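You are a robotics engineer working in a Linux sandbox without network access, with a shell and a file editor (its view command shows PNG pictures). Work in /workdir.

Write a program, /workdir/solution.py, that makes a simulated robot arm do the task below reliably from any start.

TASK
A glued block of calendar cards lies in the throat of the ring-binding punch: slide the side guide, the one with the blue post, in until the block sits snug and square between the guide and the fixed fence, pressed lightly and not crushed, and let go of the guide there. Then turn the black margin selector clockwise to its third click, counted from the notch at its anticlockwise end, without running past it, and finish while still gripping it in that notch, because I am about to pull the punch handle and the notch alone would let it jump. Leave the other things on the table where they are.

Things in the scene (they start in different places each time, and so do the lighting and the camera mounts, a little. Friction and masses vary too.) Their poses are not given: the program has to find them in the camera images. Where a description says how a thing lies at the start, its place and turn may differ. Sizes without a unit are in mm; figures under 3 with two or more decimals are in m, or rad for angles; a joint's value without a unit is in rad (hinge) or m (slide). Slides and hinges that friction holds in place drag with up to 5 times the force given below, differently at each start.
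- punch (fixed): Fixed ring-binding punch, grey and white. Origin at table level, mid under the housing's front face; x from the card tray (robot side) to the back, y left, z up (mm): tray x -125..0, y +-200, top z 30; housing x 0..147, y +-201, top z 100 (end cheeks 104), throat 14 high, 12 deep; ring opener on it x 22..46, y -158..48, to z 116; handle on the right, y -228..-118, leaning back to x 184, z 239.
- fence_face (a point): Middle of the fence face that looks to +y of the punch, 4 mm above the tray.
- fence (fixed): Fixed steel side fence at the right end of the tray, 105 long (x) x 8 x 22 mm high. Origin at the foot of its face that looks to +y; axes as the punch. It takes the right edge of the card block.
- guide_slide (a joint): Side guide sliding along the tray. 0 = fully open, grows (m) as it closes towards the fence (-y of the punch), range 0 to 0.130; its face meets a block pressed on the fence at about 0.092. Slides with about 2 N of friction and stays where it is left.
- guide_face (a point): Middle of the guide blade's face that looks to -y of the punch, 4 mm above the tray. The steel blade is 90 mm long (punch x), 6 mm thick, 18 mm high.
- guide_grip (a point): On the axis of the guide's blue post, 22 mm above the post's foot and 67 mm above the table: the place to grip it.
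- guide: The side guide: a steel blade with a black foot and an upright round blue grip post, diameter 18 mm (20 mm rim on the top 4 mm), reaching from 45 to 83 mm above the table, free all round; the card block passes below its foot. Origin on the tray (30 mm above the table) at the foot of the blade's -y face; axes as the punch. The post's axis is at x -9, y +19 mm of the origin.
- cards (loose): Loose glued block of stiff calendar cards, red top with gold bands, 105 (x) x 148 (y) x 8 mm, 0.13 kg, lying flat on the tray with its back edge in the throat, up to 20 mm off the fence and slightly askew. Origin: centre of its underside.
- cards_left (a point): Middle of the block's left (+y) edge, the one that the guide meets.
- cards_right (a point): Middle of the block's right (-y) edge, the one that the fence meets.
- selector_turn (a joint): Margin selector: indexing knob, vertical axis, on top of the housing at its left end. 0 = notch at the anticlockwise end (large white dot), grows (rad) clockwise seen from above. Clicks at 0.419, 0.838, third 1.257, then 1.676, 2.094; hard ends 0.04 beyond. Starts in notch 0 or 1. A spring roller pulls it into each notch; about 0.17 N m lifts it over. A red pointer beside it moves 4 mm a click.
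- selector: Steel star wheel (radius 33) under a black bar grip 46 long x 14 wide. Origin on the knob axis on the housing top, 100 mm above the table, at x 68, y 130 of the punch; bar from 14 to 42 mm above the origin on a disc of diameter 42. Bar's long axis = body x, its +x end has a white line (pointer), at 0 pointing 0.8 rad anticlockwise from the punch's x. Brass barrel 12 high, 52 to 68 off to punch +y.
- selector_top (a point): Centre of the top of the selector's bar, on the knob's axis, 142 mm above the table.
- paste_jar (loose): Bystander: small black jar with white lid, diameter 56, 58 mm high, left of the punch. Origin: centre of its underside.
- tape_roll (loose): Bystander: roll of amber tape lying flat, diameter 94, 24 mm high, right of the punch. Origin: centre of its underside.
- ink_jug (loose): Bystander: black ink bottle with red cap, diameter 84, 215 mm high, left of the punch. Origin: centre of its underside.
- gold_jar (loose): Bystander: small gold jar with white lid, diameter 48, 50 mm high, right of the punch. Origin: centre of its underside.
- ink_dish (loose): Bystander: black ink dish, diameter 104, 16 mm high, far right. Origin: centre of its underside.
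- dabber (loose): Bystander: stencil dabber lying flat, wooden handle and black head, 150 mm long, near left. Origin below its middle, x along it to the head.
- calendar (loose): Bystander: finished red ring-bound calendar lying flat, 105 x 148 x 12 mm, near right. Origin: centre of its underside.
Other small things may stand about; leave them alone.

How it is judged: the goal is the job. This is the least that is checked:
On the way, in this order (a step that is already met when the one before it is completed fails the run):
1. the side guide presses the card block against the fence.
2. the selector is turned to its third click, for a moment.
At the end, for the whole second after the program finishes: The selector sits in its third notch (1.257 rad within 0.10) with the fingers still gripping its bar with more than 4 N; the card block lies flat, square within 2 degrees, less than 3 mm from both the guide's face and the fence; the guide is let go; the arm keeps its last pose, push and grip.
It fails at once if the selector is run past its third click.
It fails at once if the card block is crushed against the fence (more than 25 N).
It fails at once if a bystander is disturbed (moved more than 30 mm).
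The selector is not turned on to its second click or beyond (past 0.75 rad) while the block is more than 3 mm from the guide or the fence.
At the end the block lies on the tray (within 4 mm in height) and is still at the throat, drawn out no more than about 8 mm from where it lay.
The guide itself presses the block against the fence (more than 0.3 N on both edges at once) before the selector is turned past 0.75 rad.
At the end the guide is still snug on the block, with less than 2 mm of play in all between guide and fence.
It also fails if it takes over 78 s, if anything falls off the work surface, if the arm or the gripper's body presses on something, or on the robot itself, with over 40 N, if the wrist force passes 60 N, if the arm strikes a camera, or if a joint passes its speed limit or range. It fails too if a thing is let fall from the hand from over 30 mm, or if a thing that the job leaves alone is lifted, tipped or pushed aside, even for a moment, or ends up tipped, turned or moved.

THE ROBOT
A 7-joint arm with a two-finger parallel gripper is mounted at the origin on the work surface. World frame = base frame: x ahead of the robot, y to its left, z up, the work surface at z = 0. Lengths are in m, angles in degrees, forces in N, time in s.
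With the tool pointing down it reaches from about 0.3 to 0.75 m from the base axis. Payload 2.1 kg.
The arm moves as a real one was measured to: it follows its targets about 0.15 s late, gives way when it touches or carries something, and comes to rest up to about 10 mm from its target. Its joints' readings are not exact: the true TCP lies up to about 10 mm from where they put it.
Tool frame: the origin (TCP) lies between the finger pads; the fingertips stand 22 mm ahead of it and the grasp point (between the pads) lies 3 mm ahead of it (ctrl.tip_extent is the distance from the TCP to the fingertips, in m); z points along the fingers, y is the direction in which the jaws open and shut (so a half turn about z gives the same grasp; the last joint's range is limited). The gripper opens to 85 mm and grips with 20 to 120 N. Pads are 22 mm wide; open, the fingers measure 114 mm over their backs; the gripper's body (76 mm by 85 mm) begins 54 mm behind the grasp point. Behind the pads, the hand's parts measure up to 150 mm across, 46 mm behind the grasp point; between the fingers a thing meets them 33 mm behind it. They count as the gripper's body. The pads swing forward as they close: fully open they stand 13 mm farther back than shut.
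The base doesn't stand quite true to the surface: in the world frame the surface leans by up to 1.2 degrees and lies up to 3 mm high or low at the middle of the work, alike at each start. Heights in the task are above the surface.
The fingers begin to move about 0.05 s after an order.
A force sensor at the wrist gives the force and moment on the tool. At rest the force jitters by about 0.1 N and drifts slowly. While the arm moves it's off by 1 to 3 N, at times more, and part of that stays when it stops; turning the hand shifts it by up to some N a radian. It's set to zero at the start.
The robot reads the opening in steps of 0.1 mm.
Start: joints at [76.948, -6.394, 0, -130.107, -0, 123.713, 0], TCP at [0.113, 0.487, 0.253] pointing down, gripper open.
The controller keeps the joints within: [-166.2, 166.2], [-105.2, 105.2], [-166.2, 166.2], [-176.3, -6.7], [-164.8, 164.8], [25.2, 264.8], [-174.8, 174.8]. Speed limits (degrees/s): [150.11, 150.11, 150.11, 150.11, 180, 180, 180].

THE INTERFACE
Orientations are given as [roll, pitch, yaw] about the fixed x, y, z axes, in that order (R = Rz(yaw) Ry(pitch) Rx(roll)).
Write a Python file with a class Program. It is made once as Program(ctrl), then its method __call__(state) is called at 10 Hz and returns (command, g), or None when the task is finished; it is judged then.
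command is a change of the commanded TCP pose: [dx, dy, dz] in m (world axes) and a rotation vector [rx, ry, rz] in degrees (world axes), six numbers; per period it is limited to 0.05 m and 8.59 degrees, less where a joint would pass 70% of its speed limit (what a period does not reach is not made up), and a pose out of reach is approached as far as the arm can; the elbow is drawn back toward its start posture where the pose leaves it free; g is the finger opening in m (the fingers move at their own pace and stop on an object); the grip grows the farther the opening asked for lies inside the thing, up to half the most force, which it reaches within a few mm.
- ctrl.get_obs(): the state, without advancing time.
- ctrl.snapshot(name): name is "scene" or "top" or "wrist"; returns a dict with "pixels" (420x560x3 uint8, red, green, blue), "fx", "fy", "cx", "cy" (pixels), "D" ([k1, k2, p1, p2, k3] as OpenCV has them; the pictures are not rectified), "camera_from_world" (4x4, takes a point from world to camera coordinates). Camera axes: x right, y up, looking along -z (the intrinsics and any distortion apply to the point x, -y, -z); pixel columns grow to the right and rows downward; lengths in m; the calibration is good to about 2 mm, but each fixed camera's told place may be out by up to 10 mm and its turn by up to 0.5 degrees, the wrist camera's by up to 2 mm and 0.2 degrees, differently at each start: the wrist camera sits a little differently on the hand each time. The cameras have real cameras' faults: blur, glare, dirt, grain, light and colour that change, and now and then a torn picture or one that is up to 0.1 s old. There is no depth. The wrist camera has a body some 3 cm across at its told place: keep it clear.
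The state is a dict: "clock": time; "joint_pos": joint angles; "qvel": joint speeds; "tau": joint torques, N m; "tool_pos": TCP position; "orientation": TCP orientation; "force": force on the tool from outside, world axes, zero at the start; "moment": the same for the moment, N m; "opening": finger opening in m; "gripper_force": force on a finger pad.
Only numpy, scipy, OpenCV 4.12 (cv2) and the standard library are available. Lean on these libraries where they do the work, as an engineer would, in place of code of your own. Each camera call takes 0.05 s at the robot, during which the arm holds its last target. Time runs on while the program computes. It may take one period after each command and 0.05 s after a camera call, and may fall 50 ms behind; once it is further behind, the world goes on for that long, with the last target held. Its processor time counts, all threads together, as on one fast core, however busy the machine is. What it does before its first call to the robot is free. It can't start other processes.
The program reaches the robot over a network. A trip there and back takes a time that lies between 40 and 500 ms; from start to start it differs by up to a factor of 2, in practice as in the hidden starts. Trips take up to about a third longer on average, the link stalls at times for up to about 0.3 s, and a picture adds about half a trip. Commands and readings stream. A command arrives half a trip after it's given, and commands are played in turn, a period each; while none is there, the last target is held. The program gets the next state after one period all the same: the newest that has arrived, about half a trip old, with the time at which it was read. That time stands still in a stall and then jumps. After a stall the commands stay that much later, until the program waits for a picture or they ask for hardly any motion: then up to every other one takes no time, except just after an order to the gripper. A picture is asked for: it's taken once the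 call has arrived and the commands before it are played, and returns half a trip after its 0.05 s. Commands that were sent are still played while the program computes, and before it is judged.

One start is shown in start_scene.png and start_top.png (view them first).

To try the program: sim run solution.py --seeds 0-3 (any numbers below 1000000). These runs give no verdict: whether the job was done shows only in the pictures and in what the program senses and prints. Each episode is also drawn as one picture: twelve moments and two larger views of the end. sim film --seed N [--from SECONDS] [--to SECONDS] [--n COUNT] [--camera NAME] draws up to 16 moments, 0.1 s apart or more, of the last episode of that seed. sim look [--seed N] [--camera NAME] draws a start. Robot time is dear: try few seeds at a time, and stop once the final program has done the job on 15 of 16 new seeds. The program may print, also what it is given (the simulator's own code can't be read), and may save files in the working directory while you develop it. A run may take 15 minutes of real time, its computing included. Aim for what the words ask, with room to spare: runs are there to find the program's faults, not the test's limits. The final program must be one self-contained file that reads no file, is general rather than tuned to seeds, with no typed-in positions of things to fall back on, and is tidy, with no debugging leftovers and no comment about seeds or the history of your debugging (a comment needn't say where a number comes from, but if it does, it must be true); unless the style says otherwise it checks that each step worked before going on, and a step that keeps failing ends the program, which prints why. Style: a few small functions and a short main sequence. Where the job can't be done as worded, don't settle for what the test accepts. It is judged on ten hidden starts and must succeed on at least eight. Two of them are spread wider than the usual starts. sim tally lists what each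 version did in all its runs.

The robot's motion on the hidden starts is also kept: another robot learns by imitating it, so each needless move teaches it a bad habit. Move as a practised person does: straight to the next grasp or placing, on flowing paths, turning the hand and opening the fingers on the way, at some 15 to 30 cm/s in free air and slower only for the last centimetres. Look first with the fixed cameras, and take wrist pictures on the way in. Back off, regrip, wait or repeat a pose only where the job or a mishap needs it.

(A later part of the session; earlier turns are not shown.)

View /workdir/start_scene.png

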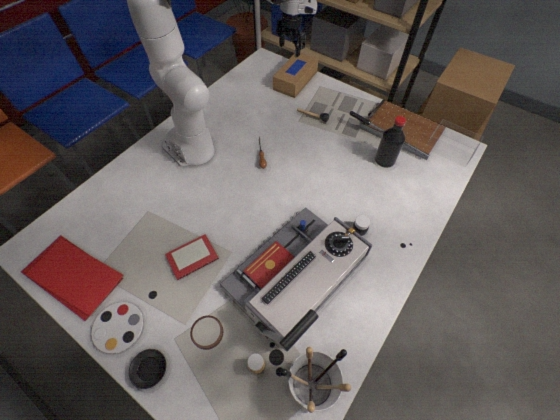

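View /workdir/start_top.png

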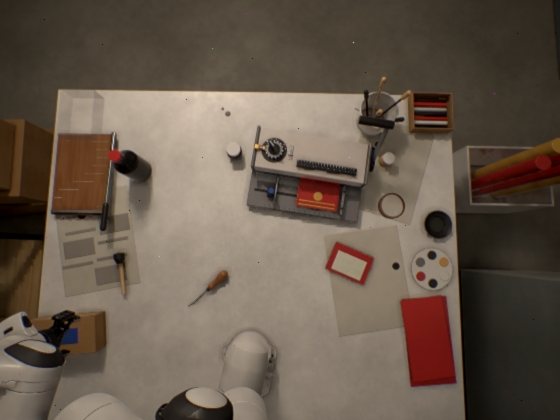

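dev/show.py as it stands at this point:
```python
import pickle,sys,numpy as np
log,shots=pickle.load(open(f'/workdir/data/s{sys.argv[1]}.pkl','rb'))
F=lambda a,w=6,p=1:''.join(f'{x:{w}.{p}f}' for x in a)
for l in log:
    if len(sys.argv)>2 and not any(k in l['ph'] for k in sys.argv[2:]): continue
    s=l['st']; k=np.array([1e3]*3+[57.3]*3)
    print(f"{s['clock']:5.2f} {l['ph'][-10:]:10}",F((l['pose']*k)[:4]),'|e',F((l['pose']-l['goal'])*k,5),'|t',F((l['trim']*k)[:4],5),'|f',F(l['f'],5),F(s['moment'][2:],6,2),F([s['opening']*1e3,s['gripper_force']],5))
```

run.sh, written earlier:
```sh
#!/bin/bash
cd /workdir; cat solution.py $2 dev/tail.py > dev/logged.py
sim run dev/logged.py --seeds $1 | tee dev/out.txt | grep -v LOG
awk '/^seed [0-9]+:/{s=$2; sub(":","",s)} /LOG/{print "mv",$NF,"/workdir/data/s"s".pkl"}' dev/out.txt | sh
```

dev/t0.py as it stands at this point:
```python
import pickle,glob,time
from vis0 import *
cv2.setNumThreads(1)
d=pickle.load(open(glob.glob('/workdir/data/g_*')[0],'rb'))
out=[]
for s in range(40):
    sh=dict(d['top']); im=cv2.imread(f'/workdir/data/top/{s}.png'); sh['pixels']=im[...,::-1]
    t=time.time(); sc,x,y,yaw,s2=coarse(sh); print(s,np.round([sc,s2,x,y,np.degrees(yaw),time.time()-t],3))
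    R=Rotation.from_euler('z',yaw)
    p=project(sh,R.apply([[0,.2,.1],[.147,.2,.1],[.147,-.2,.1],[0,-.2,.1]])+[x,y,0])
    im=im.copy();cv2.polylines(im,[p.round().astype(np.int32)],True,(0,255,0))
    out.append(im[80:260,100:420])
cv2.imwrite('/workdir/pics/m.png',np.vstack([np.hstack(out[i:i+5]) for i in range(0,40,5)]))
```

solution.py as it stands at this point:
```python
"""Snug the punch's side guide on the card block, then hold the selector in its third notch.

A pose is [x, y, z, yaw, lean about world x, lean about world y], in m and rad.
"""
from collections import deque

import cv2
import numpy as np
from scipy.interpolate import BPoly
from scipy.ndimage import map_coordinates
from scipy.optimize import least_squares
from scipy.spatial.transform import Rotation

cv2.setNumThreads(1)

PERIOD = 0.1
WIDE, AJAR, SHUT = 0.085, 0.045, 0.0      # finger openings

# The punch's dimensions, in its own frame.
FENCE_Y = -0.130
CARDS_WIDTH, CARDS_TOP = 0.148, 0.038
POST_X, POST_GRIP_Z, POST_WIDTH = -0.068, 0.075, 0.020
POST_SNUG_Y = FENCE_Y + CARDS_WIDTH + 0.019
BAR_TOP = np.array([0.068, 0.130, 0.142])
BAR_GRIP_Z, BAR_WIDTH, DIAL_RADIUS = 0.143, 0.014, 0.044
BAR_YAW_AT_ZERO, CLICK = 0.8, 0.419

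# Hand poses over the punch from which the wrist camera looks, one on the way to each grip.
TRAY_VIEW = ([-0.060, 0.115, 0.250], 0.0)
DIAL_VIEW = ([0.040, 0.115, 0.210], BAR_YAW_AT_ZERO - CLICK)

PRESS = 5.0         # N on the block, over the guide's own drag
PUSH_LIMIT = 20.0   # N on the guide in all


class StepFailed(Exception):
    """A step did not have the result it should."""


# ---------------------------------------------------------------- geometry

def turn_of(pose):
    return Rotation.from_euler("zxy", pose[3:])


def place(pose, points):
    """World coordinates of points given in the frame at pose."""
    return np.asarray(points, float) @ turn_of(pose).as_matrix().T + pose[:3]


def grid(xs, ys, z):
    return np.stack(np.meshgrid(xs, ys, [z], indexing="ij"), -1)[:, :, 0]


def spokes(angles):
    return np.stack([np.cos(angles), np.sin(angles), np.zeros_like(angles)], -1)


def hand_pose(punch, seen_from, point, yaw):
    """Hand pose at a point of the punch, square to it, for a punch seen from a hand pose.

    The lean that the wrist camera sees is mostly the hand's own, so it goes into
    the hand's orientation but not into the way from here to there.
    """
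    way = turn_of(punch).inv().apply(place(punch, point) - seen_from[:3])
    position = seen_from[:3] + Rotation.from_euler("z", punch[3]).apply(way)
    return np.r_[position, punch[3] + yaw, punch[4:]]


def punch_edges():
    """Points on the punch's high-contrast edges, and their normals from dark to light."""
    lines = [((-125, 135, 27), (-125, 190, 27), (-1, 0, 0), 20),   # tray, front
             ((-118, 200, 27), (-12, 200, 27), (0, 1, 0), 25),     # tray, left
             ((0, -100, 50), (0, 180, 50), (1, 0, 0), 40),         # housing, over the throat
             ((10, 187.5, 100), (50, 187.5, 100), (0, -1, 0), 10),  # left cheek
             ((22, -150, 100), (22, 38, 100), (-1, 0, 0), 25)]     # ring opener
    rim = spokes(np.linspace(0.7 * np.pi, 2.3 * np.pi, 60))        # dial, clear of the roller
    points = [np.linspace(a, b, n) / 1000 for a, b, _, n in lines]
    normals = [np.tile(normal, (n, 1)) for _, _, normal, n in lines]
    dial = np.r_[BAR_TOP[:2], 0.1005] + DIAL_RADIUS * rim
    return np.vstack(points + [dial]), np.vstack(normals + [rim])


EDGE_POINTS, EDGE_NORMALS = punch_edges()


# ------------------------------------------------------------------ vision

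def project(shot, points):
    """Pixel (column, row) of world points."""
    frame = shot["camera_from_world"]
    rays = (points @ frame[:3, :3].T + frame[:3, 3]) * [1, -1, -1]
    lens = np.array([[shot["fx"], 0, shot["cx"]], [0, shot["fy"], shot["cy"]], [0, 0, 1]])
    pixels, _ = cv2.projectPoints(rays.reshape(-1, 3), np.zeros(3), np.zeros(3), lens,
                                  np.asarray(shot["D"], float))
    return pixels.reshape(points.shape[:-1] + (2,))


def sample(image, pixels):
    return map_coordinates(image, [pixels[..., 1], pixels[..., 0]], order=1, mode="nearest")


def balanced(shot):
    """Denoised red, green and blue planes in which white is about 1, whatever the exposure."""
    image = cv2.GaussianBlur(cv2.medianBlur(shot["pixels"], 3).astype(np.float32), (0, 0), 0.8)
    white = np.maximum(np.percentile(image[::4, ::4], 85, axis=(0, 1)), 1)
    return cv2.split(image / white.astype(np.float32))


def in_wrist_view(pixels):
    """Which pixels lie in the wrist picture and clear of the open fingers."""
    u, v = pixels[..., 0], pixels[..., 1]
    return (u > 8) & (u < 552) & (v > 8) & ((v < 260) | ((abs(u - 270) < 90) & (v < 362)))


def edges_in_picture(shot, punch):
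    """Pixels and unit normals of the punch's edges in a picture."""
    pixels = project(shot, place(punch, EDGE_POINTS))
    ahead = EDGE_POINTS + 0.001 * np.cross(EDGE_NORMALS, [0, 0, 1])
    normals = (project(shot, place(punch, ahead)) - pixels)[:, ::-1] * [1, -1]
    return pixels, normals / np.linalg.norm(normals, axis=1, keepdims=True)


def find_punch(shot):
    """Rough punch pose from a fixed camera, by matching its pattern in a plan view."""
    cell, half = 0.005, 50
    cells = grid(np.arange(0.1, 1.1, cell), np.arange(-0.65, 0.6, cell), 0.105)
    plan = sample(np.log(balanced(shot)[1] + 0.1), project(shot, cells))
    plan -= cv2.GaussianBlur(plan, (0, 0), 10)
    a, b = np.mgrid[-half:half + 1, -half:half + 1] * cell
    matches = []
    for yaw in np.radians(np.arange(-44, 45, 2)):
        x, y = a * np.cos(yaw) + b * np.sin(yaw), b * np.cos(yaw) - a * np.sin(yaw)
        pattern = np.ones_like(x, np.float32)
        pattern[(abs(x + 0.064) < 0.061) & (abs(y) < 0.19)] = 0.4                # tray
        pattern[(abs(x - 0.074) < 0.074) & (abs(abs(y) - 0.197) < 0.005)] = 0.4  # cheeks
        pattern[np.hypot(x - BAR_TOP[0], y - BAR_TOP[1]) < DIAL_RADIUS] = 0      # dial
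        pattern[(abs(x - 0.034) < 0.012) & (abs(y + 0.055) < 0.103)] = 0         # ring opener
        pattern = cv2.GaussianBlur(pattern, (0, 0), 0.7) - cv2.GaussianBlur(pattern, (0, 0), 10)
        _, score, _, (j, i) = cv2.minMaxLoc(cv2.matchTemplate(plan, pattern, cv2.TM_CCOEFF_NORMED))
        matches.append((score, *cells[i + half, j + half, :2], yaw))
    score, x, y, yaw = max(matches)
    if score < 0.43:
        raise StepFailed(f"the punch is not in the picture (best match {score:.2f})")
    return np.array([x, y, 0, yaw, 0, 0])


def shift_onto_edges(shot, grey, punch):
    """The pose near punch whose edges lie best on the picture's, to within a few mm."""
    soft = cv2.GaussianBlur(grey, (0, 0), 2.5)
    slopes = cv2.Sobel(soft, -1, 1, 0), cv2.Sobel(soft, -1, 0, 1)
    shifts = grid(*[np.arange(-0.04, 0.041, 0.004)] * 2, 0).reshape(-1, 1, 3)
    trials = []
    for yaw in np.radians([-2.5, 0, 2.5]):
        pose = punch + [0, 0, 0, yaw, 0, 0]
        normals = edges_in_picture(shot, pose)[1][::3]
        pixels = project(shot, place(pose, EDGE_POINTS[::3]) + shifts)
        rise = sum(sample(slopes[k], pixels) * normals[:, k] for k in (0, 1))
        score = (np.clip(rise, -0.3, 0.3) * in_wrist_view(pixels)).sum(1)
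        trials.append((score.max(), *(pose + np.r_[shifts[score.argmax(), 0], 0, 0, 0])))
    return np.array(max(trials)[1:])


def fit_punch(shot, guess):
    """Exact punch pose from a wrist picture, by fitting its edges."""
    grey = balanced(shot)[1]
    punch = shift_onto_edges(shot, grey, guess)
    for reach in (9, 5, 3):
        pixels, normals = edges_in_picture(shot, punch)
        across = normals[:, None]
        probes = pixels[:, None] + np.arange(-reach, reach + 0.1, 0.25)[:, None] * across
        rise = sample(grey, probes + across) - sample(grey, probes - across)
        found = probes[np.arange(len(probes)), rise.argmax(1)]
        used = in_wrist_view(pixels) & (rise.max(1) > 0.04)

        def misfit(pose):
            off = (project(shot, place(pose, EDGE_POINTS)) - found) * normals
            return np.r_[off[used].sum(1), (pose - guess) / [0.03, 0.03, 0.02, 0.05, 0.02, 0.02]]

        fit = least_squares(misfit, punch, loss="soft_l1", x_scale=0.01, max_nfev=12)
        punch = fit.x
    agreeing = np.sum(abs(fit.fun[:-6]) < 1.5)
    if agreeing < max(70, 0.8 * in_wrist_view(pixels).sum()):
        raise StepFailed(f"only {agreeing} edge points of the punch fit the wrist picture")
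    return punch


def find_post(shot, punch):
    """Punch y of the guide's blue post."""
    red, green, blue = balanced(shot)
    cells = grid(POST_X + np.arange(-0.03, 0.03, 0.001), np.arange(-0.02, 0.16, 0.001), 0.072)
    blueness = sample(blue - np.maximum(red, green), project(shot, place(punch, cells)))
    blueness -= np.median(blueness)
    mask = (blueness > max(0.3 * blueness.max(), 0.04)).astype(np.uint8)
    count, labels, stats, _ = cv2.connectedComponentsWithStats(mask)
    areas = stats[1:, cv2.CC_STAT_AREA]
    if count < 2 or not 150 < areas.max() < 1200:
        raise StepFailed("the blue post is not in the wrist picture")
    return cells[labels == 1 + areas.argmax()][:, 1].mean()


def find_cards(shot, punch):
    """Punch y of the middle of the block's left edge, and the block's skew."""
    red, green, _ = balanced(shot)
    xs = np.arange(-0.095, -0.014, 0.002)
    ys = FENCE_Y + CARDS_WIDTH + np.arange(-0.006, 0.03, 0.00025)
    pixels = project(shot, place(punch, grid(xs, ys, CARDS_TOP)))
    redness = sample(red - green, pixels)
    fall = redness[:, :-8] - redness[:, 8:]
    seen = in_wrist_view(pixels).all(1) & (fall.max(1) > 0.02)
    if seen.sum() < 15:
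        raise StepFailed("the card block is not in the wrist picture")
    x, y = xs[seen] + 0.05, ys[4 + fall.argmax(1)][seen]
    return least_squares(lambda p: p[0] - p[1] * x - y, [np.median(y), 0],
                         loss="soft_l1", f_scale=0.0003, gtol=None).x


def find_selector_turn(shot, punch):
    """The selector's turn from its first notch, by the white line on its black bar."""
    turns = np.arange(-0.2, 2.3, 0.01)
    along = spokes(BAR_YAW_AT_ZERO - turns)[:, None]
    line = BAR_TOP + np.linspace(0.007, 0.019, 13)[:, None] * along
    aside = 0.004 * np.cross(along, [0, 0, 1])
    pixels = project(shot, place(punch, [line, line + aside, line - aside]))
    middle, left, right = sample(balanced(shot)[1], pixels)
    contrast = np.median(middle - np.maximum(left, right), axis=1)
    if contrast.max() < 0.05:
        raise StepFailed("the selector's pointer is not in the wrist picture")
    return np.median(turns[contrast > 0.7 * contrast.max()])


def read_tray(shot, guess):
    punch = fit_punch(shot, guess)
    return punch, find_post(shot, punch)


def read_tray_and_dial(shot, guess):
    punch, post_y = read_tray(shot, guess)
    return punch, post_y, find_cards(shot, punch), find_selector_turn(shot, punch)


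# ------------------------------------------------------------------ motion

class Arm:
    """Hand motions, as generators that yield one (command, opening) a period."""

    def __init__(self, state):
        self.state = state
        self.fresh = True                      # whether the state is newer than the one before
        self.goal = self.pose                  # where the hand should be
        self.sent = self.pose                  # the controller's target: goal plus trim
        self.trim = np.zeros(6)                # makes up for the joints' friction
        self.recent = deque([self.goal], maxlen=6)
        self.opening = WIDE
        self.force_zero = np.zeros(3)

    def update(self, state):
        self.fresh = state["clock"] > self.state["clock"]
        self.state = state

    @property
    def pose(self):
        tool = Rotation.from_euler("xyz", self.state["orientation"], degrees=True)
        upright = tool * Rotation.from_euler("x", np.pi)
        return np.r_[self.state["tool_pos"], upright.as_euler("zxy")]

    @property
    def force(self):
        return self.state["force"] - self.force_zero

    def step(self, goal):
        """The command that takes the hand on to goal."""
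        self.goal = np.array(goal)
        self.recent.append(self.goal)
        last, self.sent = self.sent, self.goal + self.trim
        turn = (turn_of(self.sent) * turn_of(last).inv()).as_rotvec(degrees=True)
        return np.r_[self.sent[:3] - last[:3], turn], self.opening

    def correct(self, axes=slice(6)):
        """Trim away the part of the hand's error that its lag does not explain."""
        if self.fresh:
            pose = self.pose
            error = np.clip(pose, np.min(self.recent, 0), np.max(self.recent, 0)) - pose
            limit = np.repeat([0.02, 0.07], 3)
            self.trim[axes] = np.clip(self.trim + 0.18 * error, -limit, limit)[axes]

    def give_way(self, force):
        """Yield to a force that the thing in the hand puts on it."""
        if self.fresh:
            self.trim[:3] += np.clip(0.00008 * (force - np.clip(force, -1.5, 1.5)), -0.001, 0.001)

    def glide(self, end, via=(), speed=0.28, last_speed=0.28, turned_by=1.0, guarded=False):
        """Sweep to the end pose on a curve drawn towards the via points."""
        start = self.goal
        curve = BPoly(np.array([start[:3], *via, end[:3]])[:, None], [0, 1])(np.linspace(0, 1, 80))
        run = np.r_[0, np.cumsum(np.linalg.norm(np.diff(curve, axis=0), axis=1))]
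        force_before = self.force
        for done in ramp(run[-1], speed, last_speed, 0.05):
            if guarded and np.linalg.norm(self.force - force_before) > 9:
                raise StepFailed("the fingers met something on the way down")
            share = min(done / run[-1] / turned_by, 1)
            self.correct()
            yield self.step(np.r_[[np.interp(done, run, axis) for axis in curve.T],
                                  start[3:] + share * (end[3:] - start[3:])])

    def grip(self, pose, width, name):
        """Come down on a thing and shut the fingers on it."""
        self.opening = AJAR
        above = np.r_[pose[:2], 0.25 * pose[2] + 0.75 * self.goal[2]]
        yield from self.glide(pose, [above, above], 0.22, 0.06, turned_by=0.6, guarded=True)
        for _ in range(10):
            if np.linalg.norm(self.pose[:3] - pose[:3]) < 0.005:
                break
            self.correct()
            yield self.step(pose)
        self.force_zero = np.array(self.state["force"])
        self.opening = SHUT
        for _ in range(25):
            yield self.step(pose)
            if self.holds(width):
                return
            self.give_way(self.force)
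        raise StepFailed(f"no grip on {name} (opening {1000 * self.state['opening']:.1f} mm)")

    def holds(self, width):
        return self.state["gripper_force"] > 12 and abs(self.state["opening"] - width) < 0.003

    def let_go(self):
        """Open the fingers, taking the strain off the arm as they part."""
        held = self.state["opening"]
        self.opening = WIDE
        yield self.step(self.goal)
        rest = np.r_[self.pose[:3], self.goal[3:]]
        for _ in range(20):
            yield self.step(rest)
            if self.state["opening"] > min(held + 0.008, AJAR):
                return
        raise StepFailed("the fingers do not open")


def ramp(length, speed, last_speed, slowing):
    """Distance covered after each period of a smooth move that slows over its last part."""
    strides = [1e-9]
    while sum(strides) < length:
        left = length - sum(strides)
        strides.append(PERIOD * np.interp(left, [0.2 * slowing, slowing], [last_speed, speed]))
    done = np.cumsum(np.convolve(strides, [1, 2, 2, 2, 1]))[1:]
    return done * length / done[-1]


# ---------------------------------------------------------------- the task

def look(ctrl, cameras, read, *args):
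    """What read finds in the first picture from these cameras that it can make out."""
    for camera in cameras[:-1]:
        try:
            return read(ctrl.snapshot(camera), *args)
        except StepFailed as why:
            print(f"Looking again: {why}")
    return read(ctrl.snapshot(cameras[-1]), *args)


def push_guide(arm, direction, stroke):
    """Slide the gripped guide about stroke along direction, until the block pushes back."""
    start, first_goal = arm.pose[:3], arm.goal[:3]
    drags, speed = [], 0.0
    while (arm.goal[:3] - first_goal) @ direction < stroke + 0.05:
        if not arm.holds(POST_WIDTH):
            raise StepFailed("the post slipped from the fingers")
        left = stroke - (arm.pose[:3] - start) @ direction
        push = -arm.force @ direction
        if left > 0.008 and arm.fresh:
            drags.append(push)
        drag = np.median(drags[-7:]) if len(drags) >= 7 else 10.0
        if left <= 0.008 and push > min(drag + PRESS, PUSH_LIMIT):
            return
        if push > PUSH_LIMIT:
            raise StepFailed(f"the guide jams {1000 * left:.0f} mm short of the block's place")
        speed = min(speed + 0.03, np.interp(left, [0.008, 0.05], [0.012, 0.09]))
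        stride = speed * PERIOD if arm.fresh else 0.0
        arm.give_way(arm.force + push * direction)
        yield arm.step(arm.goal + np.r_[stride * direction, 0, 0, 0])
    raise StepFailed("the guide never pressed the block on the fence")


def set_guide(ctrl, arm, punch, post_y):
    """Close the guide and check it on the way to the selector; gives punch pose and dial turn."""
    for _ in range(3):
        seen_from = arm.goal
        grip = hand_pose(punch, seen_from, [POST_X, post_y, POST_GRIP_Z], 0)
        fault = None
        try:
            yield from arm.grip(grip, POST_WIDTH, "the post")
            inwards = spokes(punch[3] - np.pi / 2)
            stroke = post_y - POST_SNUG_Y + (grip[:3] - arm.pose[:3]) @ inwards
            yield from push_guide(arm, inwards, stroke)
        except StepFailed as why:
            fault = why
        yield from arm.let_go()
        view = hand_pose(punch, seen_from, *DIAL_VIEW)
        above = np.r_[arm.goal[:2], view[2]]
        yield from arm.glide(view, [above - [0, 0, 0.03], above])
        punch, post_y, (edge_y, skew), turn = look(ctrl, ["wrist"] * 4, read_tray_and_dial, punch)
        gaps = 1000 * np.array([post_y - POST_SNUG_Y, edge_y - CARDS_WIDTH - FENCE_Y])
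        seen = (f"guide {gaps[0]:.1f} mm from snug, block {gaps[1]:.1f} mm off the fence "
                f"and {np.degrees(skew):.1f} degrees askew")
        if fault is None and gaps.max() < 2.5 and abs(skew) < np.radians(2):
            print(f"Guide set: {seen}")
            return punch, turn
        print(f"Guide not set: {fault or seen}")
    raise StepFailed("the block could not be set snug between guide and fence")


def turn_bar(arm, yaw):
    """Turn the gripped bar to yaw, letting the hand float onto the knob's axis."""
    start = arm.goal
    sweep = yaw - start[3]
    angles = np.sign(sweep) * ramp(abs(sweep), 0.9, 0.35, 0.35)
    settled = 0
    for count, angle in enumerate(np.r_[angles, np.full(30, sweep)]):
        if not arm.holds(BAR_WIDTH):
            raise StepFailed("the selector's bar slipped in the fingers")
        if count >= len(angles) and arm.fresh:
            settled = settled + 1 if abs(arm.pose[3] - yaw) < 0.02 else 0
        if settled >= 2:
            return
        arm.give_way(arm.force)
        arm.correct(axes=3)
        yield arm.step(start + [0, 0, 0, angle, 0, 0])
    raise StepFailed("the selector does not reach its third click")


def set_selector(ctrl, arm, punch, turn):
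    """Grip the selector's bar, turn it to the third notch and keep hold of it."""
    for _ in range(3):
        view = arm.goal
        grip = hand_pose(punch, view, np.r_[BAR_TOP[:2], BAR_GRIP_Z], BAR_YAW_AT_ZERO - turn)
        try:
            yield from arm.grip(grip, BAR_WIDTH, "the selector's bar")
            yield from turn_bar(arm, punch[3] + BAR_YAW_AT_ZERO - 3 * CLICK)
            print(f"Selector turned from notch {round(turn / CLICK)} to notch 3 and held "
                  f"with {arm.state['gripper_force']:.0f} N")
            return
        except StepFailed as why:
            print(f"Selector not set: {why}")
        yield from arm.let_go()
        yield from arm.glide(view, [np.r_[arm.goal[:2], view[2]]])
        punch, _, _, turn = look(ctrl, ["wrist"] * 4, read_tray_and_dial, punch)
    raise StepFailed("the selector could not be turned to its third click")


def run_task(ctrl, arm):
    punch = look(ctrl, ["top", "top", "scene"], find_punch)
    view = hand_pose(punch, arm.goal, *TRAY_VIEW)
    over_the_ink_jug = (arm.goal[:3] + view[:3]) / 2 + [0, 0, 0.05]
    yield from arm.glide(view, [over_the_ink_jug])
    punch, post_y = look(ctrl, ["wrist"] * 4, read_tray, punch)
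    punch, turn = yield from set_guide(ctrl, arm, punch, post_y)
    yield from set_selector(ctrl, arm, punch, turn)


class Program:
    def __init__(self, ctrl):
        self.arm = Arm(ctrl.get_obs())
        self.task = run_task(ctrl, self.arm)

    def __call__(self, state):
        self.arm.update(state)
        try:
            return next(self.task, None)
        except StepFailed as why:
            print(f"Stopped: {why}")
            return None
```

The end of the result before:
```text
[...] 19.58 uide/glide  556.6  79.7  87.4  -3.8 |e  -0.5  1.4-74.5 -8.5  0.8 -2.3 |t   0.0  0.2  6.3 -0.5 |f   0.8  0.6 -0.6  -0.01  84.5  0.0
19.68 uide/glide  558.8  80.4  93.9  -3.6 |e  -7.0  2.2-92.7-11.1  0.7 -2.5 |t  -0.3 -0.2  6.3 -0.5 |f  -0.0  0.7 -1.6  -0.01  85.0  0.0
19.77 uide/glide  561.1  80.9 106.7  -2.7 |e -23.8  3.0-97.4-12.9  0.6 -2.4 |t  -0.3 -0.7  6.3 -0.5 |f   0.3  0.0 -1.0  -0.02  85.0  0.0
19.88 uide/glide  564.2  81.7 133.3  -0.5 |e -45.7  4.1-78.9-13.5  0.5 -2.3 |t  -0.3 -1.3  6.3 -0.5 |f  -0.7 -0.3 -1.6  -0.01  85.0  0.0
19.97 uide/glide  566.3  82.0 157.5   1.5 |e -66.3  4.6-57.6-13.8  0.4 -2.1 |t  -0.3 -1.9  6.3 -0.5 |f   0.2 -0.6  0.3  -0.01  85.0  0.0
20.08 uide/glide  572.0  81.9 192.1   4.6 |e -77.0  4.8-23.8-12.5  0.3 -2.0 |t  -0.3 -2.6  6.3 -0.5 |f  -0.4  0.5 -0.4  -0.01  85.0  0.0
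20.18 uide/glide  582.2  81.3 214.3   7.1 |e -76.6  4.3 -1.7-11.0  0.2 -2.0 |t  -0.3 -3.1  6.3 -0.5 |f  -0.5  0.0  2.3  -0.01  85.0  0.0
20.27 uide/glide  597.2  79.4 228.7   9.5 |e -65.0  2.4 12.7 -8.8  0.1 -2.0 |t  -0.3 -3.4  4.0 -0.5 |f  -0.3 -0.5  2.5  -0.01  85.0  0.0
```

```bash
cd /workdir; cat > dev/vt.py <<'E'
import sys,pickle,time; sys.path.insert(0,'/workdir')
from solution import *
import solution
np.set_printoptions(precision=1,suppress=True,linewidth=200)
k=np.array([1e3]*3+[57.3]*3); out=[]
for sd in sys.argv[1:]:
    log,shots=pickle.load(open(f'/workdir/data/s{sd}.pkl','rb')); p=None; first=True
    for n,i,s in shots[:-1]:
        t=time.process_time()
        try:
            if n!='wrist': p=find_punch(s); r=''
            elif first: p,y=read_tray(s,p); r=f'post {y*1e3:.1f}'; first=False
            else: p,y,c,a=read_tray_and_dial(s,p); r=f'post {y*1e3:.1f} edge {c[0]*1e3:.1f} skew {c[1]*57.3:.1f} turn {a:.2f}'
        except StepFailed as e: r=e
        print(sd,n,None if p is None else p*k,r,f'{time.process_time()-t:.2f}s')
        if n=='wrist':
            im=(np.clip(s['pixels'][...,::-1]/np.percentile(s['pixels'],95),0,1)**.7*255).astype(np.uint8).copy()
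            for u in edges_in_picture(s,p)[0]: cv2.circle(im,tuple(u.round().astype(int).tolist()),1,(0,255,0) if in_wrist_view(u) else (0,0,255),-1)
            cv2.putText(im,sd,(5,20),0,.7,(255,0,255),2); out.append(im)
    s=shots[-1][2]; out.append((np.clip(s['pixels'][...,::-1]/np.percentile(s['pixels'],95),0,1)**.7*255).astype(np.uint8))
while len(out)%3: out.append(out[0]*0)
cv2.imwrite('/workdir/pics/m.png',np.vstack([np.hstack(out[i:i+3]) for i in range(0,len(out),3)]))
E
python3 dev/vt.py 0; sim film --seed 0 --from 4.4 --to 5.4 --n 4 --camera wrist
```

View /workdir/pics/m.png

```text
0 top [615. -35.   0.  -4.   0.   0.]  0.07s
0 wrist [619.3 -39.5  11.3  -4.   -2.2  -1.5] post 106.4 0.06s
0 wrist [621.3 -40.6   8.3  -3.5  -1.5  -1.6] post 108.2 edge 25.9 skew 1.0 turn 0.01 0.06s
0 wrist [621.6 -40.5   7.6  -3.4  -1.4  -1.7] post 107.4 edge 25.6 skew 1.1 turn 0.01 0.06s
0 wrist [621.6 -40.6   7.6  -3.4  -1.5  -1.7] post 105.9 edge 25.6 skew 1.0 turn 0.00 0.06s
picture: /workdir/pics/part_0_0.png
```

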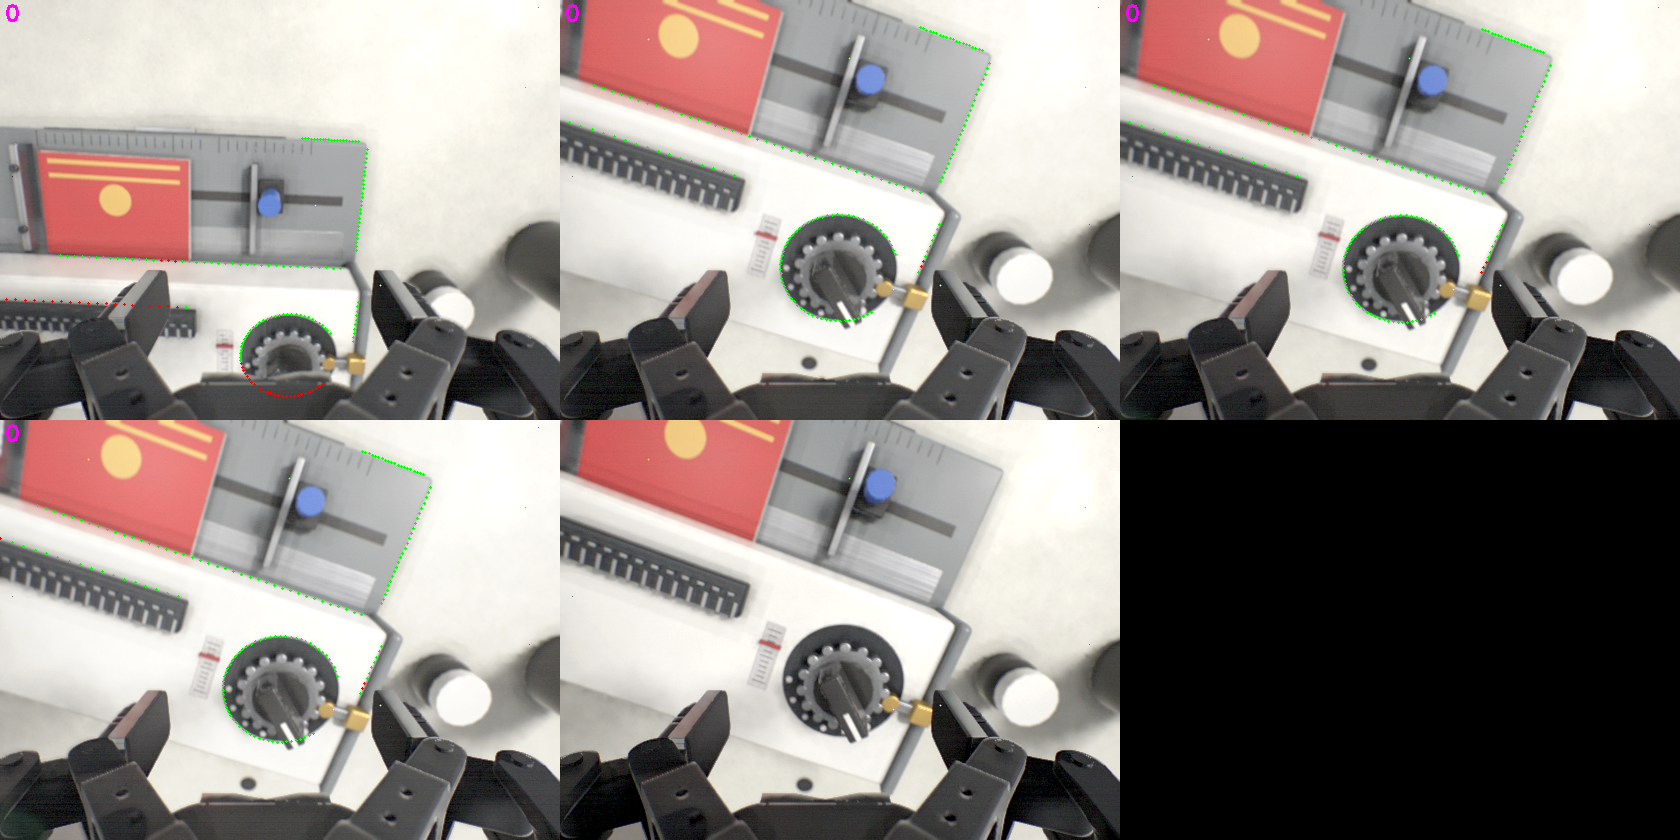

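```bash
cd /workdir; python3 - <<'E'
s=open('solution.py').read()
s=s.replace('''        return self.state["gripper_force"] > 12 and abs(self.state["opening"] - width) < 0.003''','''        """Whether the fingers grip a thing this wide; under load they read a few mm less."""
        return self.state["gripper_force"] > 20 and -0.007 < self.state["opening"] - width < 0.001''')
s=s.replace("[1, 2, 2, 2, 1]","[1, 2, 3, 3, 3, 2, 1]").replace("0.00008 *","0.00015 *")
s=s.replace("[0.040, 0.115, 0.210]","[0.050, 0.118, 0.210]").replace("[above - [0, 0, 0.03], above])","[above - [0, 0, 0.04], above], 0.22, 0.12)")
s=s.replace("last_speed=0.28","last_speed=0.15")
open('solution.py','w').write(s)
E
dev/run.sh 0; python3 dev/show.py 0 set_ | tail -n +14 | head -150; python3 dev/vt.py 0
```

```text
seed 0: ran (15.98 s)
  peaks (forces smoothed over 0.04 s; joint_speed as a share of its limit): {'wrist_N': 14.73, 'joint_speed': 0.31}
  printed:
    Guide set: guide -2.2 mm from snug, block -3.2 mm off the fence and 0.2 degrees askew
    Selector turned from notch 0 to notch 3 and held with 63 N
seed 0 drawn, picture: /workdir/pics/film_5_0.png
1 run
 4.61 grip/glide  550.2  77.6 106.7  -3.7 |e  -4.1 -1.3 24.6  0.1 -0.4  0.6 |t   5.8  2.2  0.9 -1.1 |f   0.9 -0.8 -0.5   0.01  45.0  0.0
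 4.71 grip/glide  551.9  77.7  96.1  -3.9 |e  -2.4 -1.2 15.2 -0.0 -0.4  0.3 |t   6.2  2.4  0.9 -1.1 |f   0.8 -1.6  0.0  -0.00  45.0  0.0
 4.81 grip/glide  553.2  78.0  88.8  -4.0 |e  -1.1 -1.0  8.4 -0.1 -0.3  0.1 |t   6.4  2.6  0.9 -1.1 |f   0.7 -1.5 -0.6  -0.01  45.0  0.0
 4.91 guide/grip  554.2  78.2  84.9  -4.0 |e  -0.0 -0.7  4.4 -0.2 -0.2 -0.1 |t   6.4  2.6  0.9 -1.1 |f   0.0  0.0  0.0  -0.00  45.0  0.0
 5.01 guide/grip  555.0  78.5  83.4  -4.0 |e   0.7 -0.4  2.9 -0.2 -0.1 -0.3 |t   6.4  2.6  0.9 -1.1 |f  -0.3 -0.1 -0.0  -0.01  45.0  0.0
 5.08 guide/grip  555.4  78.8  83.2  -4.1 |e   1.1 -0.2  2.7 -0.2  0.0 -0.4 |t   6.4  2.6  0.9 -1.1 |f  -0.4 -0.0  0.2  -0.01  45.0  0.0
 5.20 guide/grip  555.7  79.2  83.1  -4.1 |e   1.4  0.2  2.6 -0.2  0.2 -0.4 |t   6.4  2.6  0.9 -1.1 |f  -0.6 -0.3  0.1  -0.01  29.3  0.0
 5.30 push_guide  555.8  79.4  83.1  -4.1 |e   1.7  3.4  2.6 -0.3  0.3 -0.4 |t   6.1  2.6  1.2 -1.1 |f  -3.7 -0.2  3.4  -0.01  16.4 60.7
 5.41 push_guide  555.8  79.4  83.0  -4.2 |e   2.1  9.4  2.5 -0.3  0.4 -0.4 |t   5.6  2.6  2.1 -1.1 |f  -4.7 -0.9  7.4   0.00  16.4 61.0
 5.50 push_guide  555.8  79.4  83.0  -4.2 |e   2.7 18.4  2.5 -0.4  0.5 -0.4 |t   5.2  2.6  3.0 -1.1 |f  -4.7 -1.2  7.5  -0.00  16.4 60.8
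 5.61 push_guide  555.8  79.2  83.0  -4.3 |e   3.3 27.2  2.5 -0.4  0.6 -0.4 |t   4.6  2.6  3.9 -1.1 |f  -4.9  0.9  7.4   0.02  16.4 60.7
 5.69 push_guide  555.9  79.0  83.0  -4.3 |e   4.0 35.9  2.5 -0.5  0.7 -0.4 |t   4.0  2.6  4.7 -1.1 |f  -5.4  4.0  6.8   0.04  16.4 60.6
 5.79 push_guide  555.9  78.5  83.1  -4.5 |e   4.6 44.4  2.6 -0.6  0.8 -0.3 |t   3.5  2.6  5.3 -1.1 |f  -4.6  8.2  5.5   0.06  16.4 60.4
 5.91 push_guide  555.5  73.3  83.1  -4.9 |e   4.8 48.2  2.6 -1.0  0.9 -0.3 |t   3.0  2.6  5.8 -1.1 |f  -4.4  8.6  5.1   0.16  16.4 60.2
 6.00 push_guide  554.7  64.5  83.1  -5.1 |e   4.7 48.4  2.6 -1.3  0.9 -0.1 |t   2.6  2.6  6.2 -1.1 |f  -3.3  9.2  4.1   0.19  16.4 60.1
 6.11 push_guide  553.7  52.5  83.0  -5.3 |e   4.2 44.1  2.6 -1.4  0.9 -0.0 |t   2.3  2.6  6.4 -1.1 |f  -3.1  8.2  2.7   0.20  16.4 60.0
 6.19 push_guide  553.0  44.0  83.0  -5.3 |e   3.9 41.8  2.6 -1.4  0.9  0.1 |t   2.0  2.6  6.5 -1.1 |f  -2.6  7.2  2.1   0.20  16.4 60.0
 6.31 push_guide  552.2  33.6  83.0  -5.3 |e   3.4 35.6  2.5 -1.5  0.9  0.2 |t   1.8  2.6  6.5 -1.1 |f  -2.7  7.6  1.3   0.19  16.4 59.9
 6.41 push_guide  551.5  25.3  83.0  -5.3 |e   2.9 30.1  2.5 -1.5  0.9  0.2 |t   1.6  2.6  6.5 -1.1 |f  -2.0  7.8  1.1   0.18  16.4 59.8
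 6.51 push_guide  550.9  17.9  83.0  -5.3 |e   2.4 24.1  2.5 -1.5  1.0  0.2 |t   1.4  2.6  6.5 -1.1 |f  -2.6  7.3  0.7   0.19  16.4 59.7
 6.61 push_guide  550.5  12.6  83.0  -5.3 |e   2.0 19.9  2.5 -1.5  1.0  0.2 |t   1.3  2.6  6.5 -1.1 |f  -1.5  7.9  0.7   0.17  16.4 59.7
 6.71 push_guide  550.2   9.4  83.0  -5.3 |e   1.8 18.0  2.5 -1.4  1.1  0.1 |t   1.3  2.6  6.5 -1.1 |f  -0.7  8.2  1.0   0.19  16.4 59.6
 6.79 push_guide  550.1   8.1  83.0  -5.3 |e   1.8 17.8  2.5 -1.4  1.1  0.1 |t   1.3  2.6  6.5 -1.1 |f  -1.2  7.9  0.6   0.19  16.4 59.6
 6.91 push_guide  550.0   7.8  83.0  -5.3 |e   1.8 18.7  2.5 -1.4  1.2  0.1 |t   1.3  2.6  6.5 -1.1 |f  -0.9  8.9 -0.0   0.18  16.4 59.5
 7.01 push_guide  550.0   7.7  83.0  -5.3 |e   1.9 19.9  2.5 -1.4  1.3  0.1 |t   1.2  2.6  6.5 -1.1 |f  -1.1  9.5  0.6   0.18  16.4 59.6
 7.08 push_guide  550.0   7.7  83.0  -5.3 |e   2.0 21.0  2.5 -1.4  1.4  0.0 |t   1.2  2.6  6.5 -1.1 |f  -0.9 10.2  0.5   0.18  16.4 59.7
 7.21 push_guide  550.0   7.6  83.0  -5.3 |e   2.0 22.1  2.5 -1.4  1.5  0.0 |t   1.2  2.6  6.5 -1.1 |f  -1.0 11.3  0.6   0.17  16.4 59.7
 7.31 push_guide  550.0   7.5  83.0  -5.3 |e   2.1 23.3  2.6 -1.4  1.5  0.0 |t   1.2  2.6  6.5 -1.1 |f  -0.7 12.0  0.4   0.17  16.4 59.8
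 7.39 push_guide  550.0   7.5  83.0  -5.3 |e   2.2 24.4  2.6 -1.4  1.6  0.0 |t   1.2  2.6  6.5 -1.1 |f  -0.8 12.6  0.6   0.16  16.4 59.9
 7.50 ide/let_go  550.0   7.4  83.0  -5.3 |e   2.2 24.3  2.6 -1.4  1.7  0.0 |t   1.2  2.6  6.5 -1.1 |f  -0.5 13.3  0.5   0.16  16.4 60.0
 7.61 ide/let_go  550.0   7.4  83.0  -5.3 |e   0.0  0.0  0.0 -1.4  1.8  0.0 |t   1.2  2.6  6.5 -1.1 |f  -0.4 14.3  0.3   0.16  16.4 60.1
 7.71 ide/let_go  549.9   7.3  83.0  -5.3 |e  -0.1 -0.1 -0.1 -1.4  1.8  0.0 |t   1.2  2.6  6.5 -1.1 |f   1.0 12.3 -6.9  -0.02  18.9  4.9
 7.78 uide/glide  549.1   2.0  82.3  -5.6 |e  -0.9 -5.4 -2.2 -1.8  1.7  0.0 |t   1.2  2.6  6.5 -0.8 |f  -1.0 12.8 -1.2   0.00  29.7  6.9
 7.90 uide/glide  549.0  -2.6  82.3  -5.7 |e  -1.1 -9.9 -6.5 -2.3  1.6 -0.0 |t   1.2  2.6  6.5 -0.4 |f  -0.3 -2.1  0.5  -0.02  47.1  0.0
 8.01 uide/glide  549.9   6.1  84.2  -5.0 |e  -0.1 -1.3-13.1 -2.5  1.7 -0.2 |t   1.2  2.6  6.5 -0.2 |f  -0.5  0.0  0.2  -0.02  63.1  0.0
 8.10 uide/glide  550.4  12.5  85.6  -4.6 |e   0.3  5.1-24.6 -3.2  1.7 -0.4 |t   1.1  1.6  6.5 -0.1 |f  -0.2  1.3  0.6  -0.02  75.8  0.0
 8.20 uide/glide  551.1  13.2  87.2  -4.2 |e   0.4  5.4-40.2 -4.4  1.4 -0.5 |t   0.9  0.6  6.5 -0.0 |f  -0.7 -0.2  0.2  -0.01  84.9  0.0
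 8.31 uide/glide  552.8  12.6  91.1  -3.6 |e   0.3  3.7-56.2 -5.7  1.1 -1.0 |t   0.6 -0.3  6.5 -0.0 |f  -0.6 -0.3 -0.3   0.00  85.0  0.0
 8.39 uide/glide  555.5  12.2  97.5  -3.1 |e  -1.7  0.4-70.4 -7.1  0.8 -1.6 |t   0.0 -0.9  6.5 -0.0 |f  -0.3 -0.1  0.3  -0.01  85.0  0.0
 8.51 uide/glide  558.4  11.5 112.3  -2.3 |e  -8.5 -6.2-73.7 -8.2  0.4 -2.1 |t  -0.2 -0.9  6.5 -0.0 |f  -0.6  1.6 -0.6  -0.02  85.0  0.0
 8.61 uide/glide  560.2  11.0 130.9  -1.0 |e -21.2-15.4-68.0 -9.0  0.2 -2.3 |t  -0.2 -0.9  6.5 -0.0 |f  -0.3 -1.0 -1.4  -0.01  85.0  0.0
 8.71 uide/glide  562.2  11.7 153.4   0.6 |e -36.1-25.1-53.3 -9.3  0.0 -2.3 |t  -0.2 -0.9  6.5 -0.0 |f  -0.3 -1.3  1.3  -0.02  85.0  0.0
 8.81 uide/glide  565.7  14.9 176.7   2.5 |e -49.8-32.3-34.5 -9.3 -0.0 -2.2 |t  -0.2 -0.9  6.5 -0.0 |f  -0.3 -0.1 -0.1  -0.02  85.0  0.0
 8.91 uide/glide  572.8  21.4 197.1   4.4 |e -59.1-35.8-16.4 -9.2  0.1 -2.2 |t  -0.2 -0.9  6.5 -0.0 |f  -0.9 -1.0  1.5  -0.02  85.0  0.0
 9.01 uide/glide  582.7  30.5 212.9   6.4 |e -63.5-35.4 -1.9 -8.7  0.1 -2.1 |t  -0.2 -0.9  6.5 -0.0 |f  -0.7 -0.1  2.2  -0.01  85.0  0.0
 9.10 uide/glide  594.4  40.1 222.0   8.2 |e -63.0-32.7  6.8 -8.1  0.2 -1.9 |t  -0.2 -0.9  5.2 -0.0 |f  -1.5 -0.2  1.3  -0.01  85.0  0.0
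 9.18 uide/glide  607.2  48.9 225.4   9.9 |e -58.1-28.6 10.0 -7.3  0.2 -1.6 |t  -0.2 -0.9  3.4 -0.0 |f  -0.5 -0.1  1.4  -0.01  85.0  0.0
 9.31 uide/glide  627.6  61.2 224.6  12.1 |e -42.3-19.1  9.1 -5.6  0.2 -1.0 |t  -0.2 -0.9  1.7 -0.0 |f  -0.4 -0.2  0.0  -0.01  85.0  0.0
 9.39 uide/glide  640.2  68.2 222.6  13.4 |e -31.9-13.5  7.1 -4.5  0.2 -0.5 |t  -0.2 -0.9  0.4 -0.0 |f  -0.9  0.3  1.0  -0.01  85.0  0.0
 9.45 uide/glide  647.9  72.4 221.1  14.2 |e -24.9 -9.7  5.6 -3.8  0.2 -0.1 |t  -0.2 -0.9 -0.6 -0.0 |f   0.4  0.8  1.1  -0.01  85.0  0.0
 9.61 grip/glide  662.7  79.9 217.2  15.7 |e -11.1 -2.6  2.6 -3.0  0.2  0.7 |t  -0.2 -0.9 -0.9 -0.0 |f   1.0  0.2  1.2  -0.00  85.0  0.0
 9.98 grip/glide  671.7  83.0 214.0  16.8 |e  -5.0 -0.7  2.0 -4.2 -0.0  1.7 |t  -0.2 -1.0 -0.8 -0.0 |f  -0.5  0.4  0.5   0.00  85.0  0.0
10.08 grip/glide  671.7  83.0 214.3  16.8 |e -10.3 -2.9  7.4 -8.5 -0.1  1.8 |t  -0.2 -1.0 -0.8  0.0 |f  -0.4  0.5  0.4  -0.00  83.6  0.0
10.18 grip/glide  671.8  83.0 214.4  17.0 |e -15.9 -5.3 15.9-14.0 -0.1  1.9 |t  -0.2 -1.0 -0.8  0.2 |f  -0.4  0.5  0.6  -0.01  71.6  0.0
10.27 grip/glide  671.8  83.2 213.8  17.7 |e -18.6 -6.3 27.0-20.0 -0.3  2.1 |t  -0.1 -1.0 -0.8  0.2 |f  -0.9  0.1  0.3  -0.00  58.5  0.0
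10.38 grip/glide  672.6  84.3 211.2  20.2 |e -18.4 -5.4 36.5-21.8 -0.4  2.3 |t  -0.1 -1.0 -0.8  0.2 |f  -0.8  0.3  0.3  -0.00  45.1  0.0
10.48 grip/glide  674.4  86.5 206.2  24.0 |e -16.7 -3.3 41.6-17.9 -0.6  2.5 |t  -0.1 -1.0 -0.8  0.2 |f  -0.2  0.3  1.1  -0.00  45.0  0.0
10.58 grip/glide  677.6  89.0 197.3  29.3 |e -13.6 -0.8 39.5-12.7 -0.8  2.5 |t  -0.1 -1.0 -0.8  0.2 |f  -0.6  0.6  1.8  -0.00  45.0  0.0
10.68 grip/glide  680.8  90.5 184.3  34.8 |e -10.3  0.7 30.5 -7.2 -0.9  2.4 |t   0.1 -1.1 -0.8  0.2 |f   0.2  0.8  2.0  -0.01  45.0  0.0
10.78 grip/glide  684.0  90.3 171.0  38.4 |e  -7.2  0.5 19.6 -3.6 -0.9  2.2 |t   0.8 -1.2 -0.8  0.2 |f  -1.4  0.2  0.1  -0.00  45.0  0.0
10.87 grip/glide  686.0  89.7 161.9  39.7 |e  -5.2 -0.1 11.6 -2.3 -0.9  1.9 |t   1.5 -1.2 -0.8  0.2 |f  -1.2  0.1 -0.4  -0.00  45.0  0.0
10.98 grip/glide  687.3  89.6 154.1  40.5 |e  -3.8 -0.2  4.2 -1.5 -0.7  1.5 |t   2.2 -1.2 -0.8  0.5 |f  -0.3  0.6 -0.3  -0.01  45.0  0.0
11.06 ector/grip  687.8  89.9 151.9  40.7 |e  -3.4  0.1  2.0 -1.2 -0.7  1.2 |t   2.2 -1.2 -0.8  0.5 |f   0.0  0.0  0.0  -0.00  45.0  0.0
11.17 ector/grip  689.0  90.2 150.4  40.9 |e  -2.2  0.4  0.5 -1.1 -0.6  0.8 |t   2.2 -1.2 -0.8  0.5 |f  -0.7  0.1 -0.3  -0.00  45.0  0.0
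11.28 ector/grip  690.2  90.3 149.3  41.1 |e  -1.0  0.5 -0.5 -0.9 -0.5  0.4 |t   2.2 -1.2 -0.8  0.5 |f  -0.5 -0.1 -0.1   0.00  43.6  0.0
11.38 ector/grip  690.9  90.2 148.8  41.3 |e  -0.3  0.4 -1.1 -0.7 -0.4  0.1 |t   2.2 -1.2 -0.8  0.5 |f  -0.4 -0.2 -0.1   0.01  29.3  0.0
11.48 ector/grip  691.1  90.2 148.7  41.4 |e  -0.0  0.4 -1.2 -0.6 -0.4  0.1 |t   2.4 -1.8 -0.8  0.5 |f   2.5 -5.8  0.8   0.07  14.3  4.9
11.57 r/turn_bar  691.4  89.8 148.9  41.6 |e   0.2 -0.0 -1.0 -0.1 -0.5 -0.0 |t   2.4 -1.8 -0.7  0.5 |f  -1.3  1.0  2.4   0.11  12.9 63.6
11.69 r/turn_bar  691.4  89.8 148.9  41.7 |e   0.2 -0.0 -1.0  1.0 -0.5 -0.0 |t   2.4 -1.8 -0.6  0.5 |f  -1.4  0.7  2.0   0.10  12.9 63.5
11.78 r/turn_bar  691.4  89.8 148.9  41.7 |e   0.2 -0.0 -1.0  3.1 -0.5 -0.0 |t   2.4 -1.8 -0.5  0.5 |f  -1.0  0.2  2.4   0.11  12.9 63.5
11.86 r/turn_bar  691.4  89.8 148.9  41.7 |e   0.2 -0.0 -1.0  6.2 -0.5 -0.0 |t   2.4 -1.8 -0.3  0.5 |f  -1.1  0.6  2.3   0.09  12.9 63.5
11.98 r/turn_bar  691.4  89.8 148.9  41.7 |e   0.2 -0.0 -1.0 10.2 -0.5 -0.0 |t   2.4 -1.8 -0.2  0.5 |f  -1.0  0.7  2.2   0.11  12.9 63.5
12.08 r/turn_bar  691.4  89.7 148.9  41.5 |e   0.2 -0.1 -1.0 14.7 -0.5 -0.0 |t   2.3 -1.8 -0.1  0.5 |f  -1.7  1.2  2.5   0.22  12.9 63.6
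12.17 r/turn_bar  691.4  89.7 148.9  40.5 |e   0.2 -0.1 -1.0 18.7 -0.4  0.0 |t   2.3 -1.8  0.0  0.5 |f  -1.7  1.2  2.1   0.23  12.9 63.6
12.28 r/turn_bar  691.4  89.6 148.8  37.5 |e   0.2 -0.2 -1.0 20.8 -0.3  0.0 |t   2.3 -1.8  0.3  0.5 |f  -1.3  1.7  3.3   0.18  12.9 63.8
12.38 r/turn_bar  691.3  89.6 148.8  34.2 |e   0.2 -0.2 -1.0 22.6 -0.2  0.1 |t   2.3 -1.8  0.5  0.5 |f  -0.9  1.4  3.0   0.13  12.9 63.7
12.47 r/turn_bar  691.3  89.6 148.8  29.8 |e   0.2 -0.2 -1.0 23.2 -0.2  0.1 |t   2.3 -1.8  0.8  0.5 |f  -0.9  1.4  3.7   0.06  12.9 63.6
12.58 r/turn_bar  691.3  89.5 148.9  24.5 |e   0.2 -0.3 -1.0 23.0 -0.2  0.1 |t   2.3 -1.8  1.0  0.5 |f  -0.1  1.4  2.6  -0.02  12.9 63.5
12.68 r/turn_bar  691.3  89.5 149.0  19.4 |e   0.2 -0.3 -0.9 22.9 -0.2  0.1 |t   2.3 -1.8  1.0  0.5 |f   0.2  0.4  0.6  -0.08  12.9 63.2
12.78 r/turn_bar  691.3  89.5 149.0  14.5 |e   0.1 -0.3 -0.8 22.8 -0.2  0.1 |t   2.3 -1.8  1.0  0.5 |f   0.2  0.9 -0.6   0.20  12.9 63.1
12.88 r/turn_bar  691.3  89.5 149.1   9.6 |e   0.1 -0.3 -0.8 22.4 -0.3  0.0 |t   2.3 -1.8  0.9  0.5 |f   1.1  1.0 -1.7   0.13  12.9 62.9
12.98 r/turn_bar  691.3  89.5 149.1   4.5 |e   0.1 -0.3 -0.7 21.3 -0.2  0.0 |t   2.4 -1.8  0.9  0.5 |f   2.0  0.1 -1.9   0.05  12.9 62.8
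13.08 r/turn_bar  691.3  89.5 149.1  -0.6 |e   0.1 -0.3 -0.7 19.6 -0.2  0.0 |t   2.6 -1.8  0.8  0.5 |f   3.0  0.7 -2.0  -0.02  12.9 62.8
13.18 r/turn_bar  691.2  89.4 149.1  -5.1 |e   0.1 -0.4 -0.7 18.0 -0.2 -0.0 |t   2.7 -1.8  0.7  0.5 |f   2.4  0.6 -2.2  -0.08  12.9 62.8
13.27 r/turn_bar  691.2  89.4 149.2  -9.0 |e  -0.0 -0.4 -0.7 16.4 -0.2 -0.0 |t   2.8 -1.8  0.5  0.5 |f   2.0  0.6 -3.1   0.20  12.9 62.8
13.38 r/turn_bar  691.2  89.4 149.2 -13.7 |e  -0.0 -0.4 -0.7 13.5 -0.2 -0.1 |t   3.0 -1.8  0.2  0.5 |f   2.8  0.2 -3.4   0.14  12.9 62.7
13.47 r/turn_bar  691.1  89.4 149.2 -17.0 |e  -0.0 -0.4 -0.7 11.4 -0.2 -0.1 |t   3.1 -1.8 -0.0  0.5 |f   2.1  0.4 -2.7   0.08  12.9 62.7
13.58 r/turn_bar  691.1  89.4 149.2 -20.4 |e  -0.0 -0.4 -0.7  8.8 -0.2 -0.1 |t   3.3 -1.8 -0.2  0.5 |f   2.6 -0.2 -2.7   0.03  12.9 62.8
13.67 r/turn_bar  691.2  89.4 149.2 -22.6 |e  -0.0 -0.4 -0.7  7.1 -0.2 -0.1 |t   3.4 -1.8 -0.3  0.5 |f   2.3 -0.0 -2.4  -0.01  12.9 62.8
13.78 r/turn_bar  691.2  89.4 149.2 -25.0 |e  -0.0 -0.4 -0.7  4.8 -0.2 -0.1 |t   3.5 -1.8 -0.4  0.5 |f   2.2 -0.1 -1.9  -0.05  12.9 62.8
13.88 r/turn_bar  691.1  89.4 149.1 -26.5 |e  -0.0 -0.4 -0.7  3.3 -0.2 -0.1 |t   3.5 -1.8 -0.5  0.5 |f   1.7 -0.1 -2.1  -0.05  12.9 62.9
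13.97 r/turn_bar  691.1  89.4 149.1 -27.3 |e  -0.0 -0.4 -0.7  2.4 -0.2 -0.1 |t   3.5 -1.8 -0.5  0.5 |f   1.5 -0.0 -1.6  -0.07  12.9 62.9
14.06 r/turn_bar  691.1  89.4 149.1 -28.0 |e  -0.0 -0.4 -0.7  1.8 -0.2 -0.1 |t   3.6 -1.8 -0.6  0.5 |f   1.9  0.3 -1.9  -0.08  12.9 62.9
14.18 r/turn_bar  691.1  89.4 149.1 -28.4 |e  -0.0 -0.4 -0.7  1.3 -0.2 -0.1 |t   3.7 -1.8 -0.6  0.3 |f   1.9 -0.0 -1.8  -0.09  12.9 62.9
14.28 r/turn_bar  691.1  89.4 149.1 -28.6 |e  -0.0 -0.4 -0.7  1.1 -0.2 -0.1 |t   3.7 -1.8 -0.6  0.1 |f   1.9 -0.1 -1.8  -0.10  12.9 62.9
0 top [615. -35.   0.  -4.   0.   0.]  0.06s
0 wrist [619.2 -39.8  10.2  -3.9  -1.8  -1. ] post 106.9 0.06s
0 wrist [620.9 -41.3   8.6  -3.6  -1.5  -1.6] post 34.8 edge 14.8 skew 0.2 turn 0.01 0.08s
```

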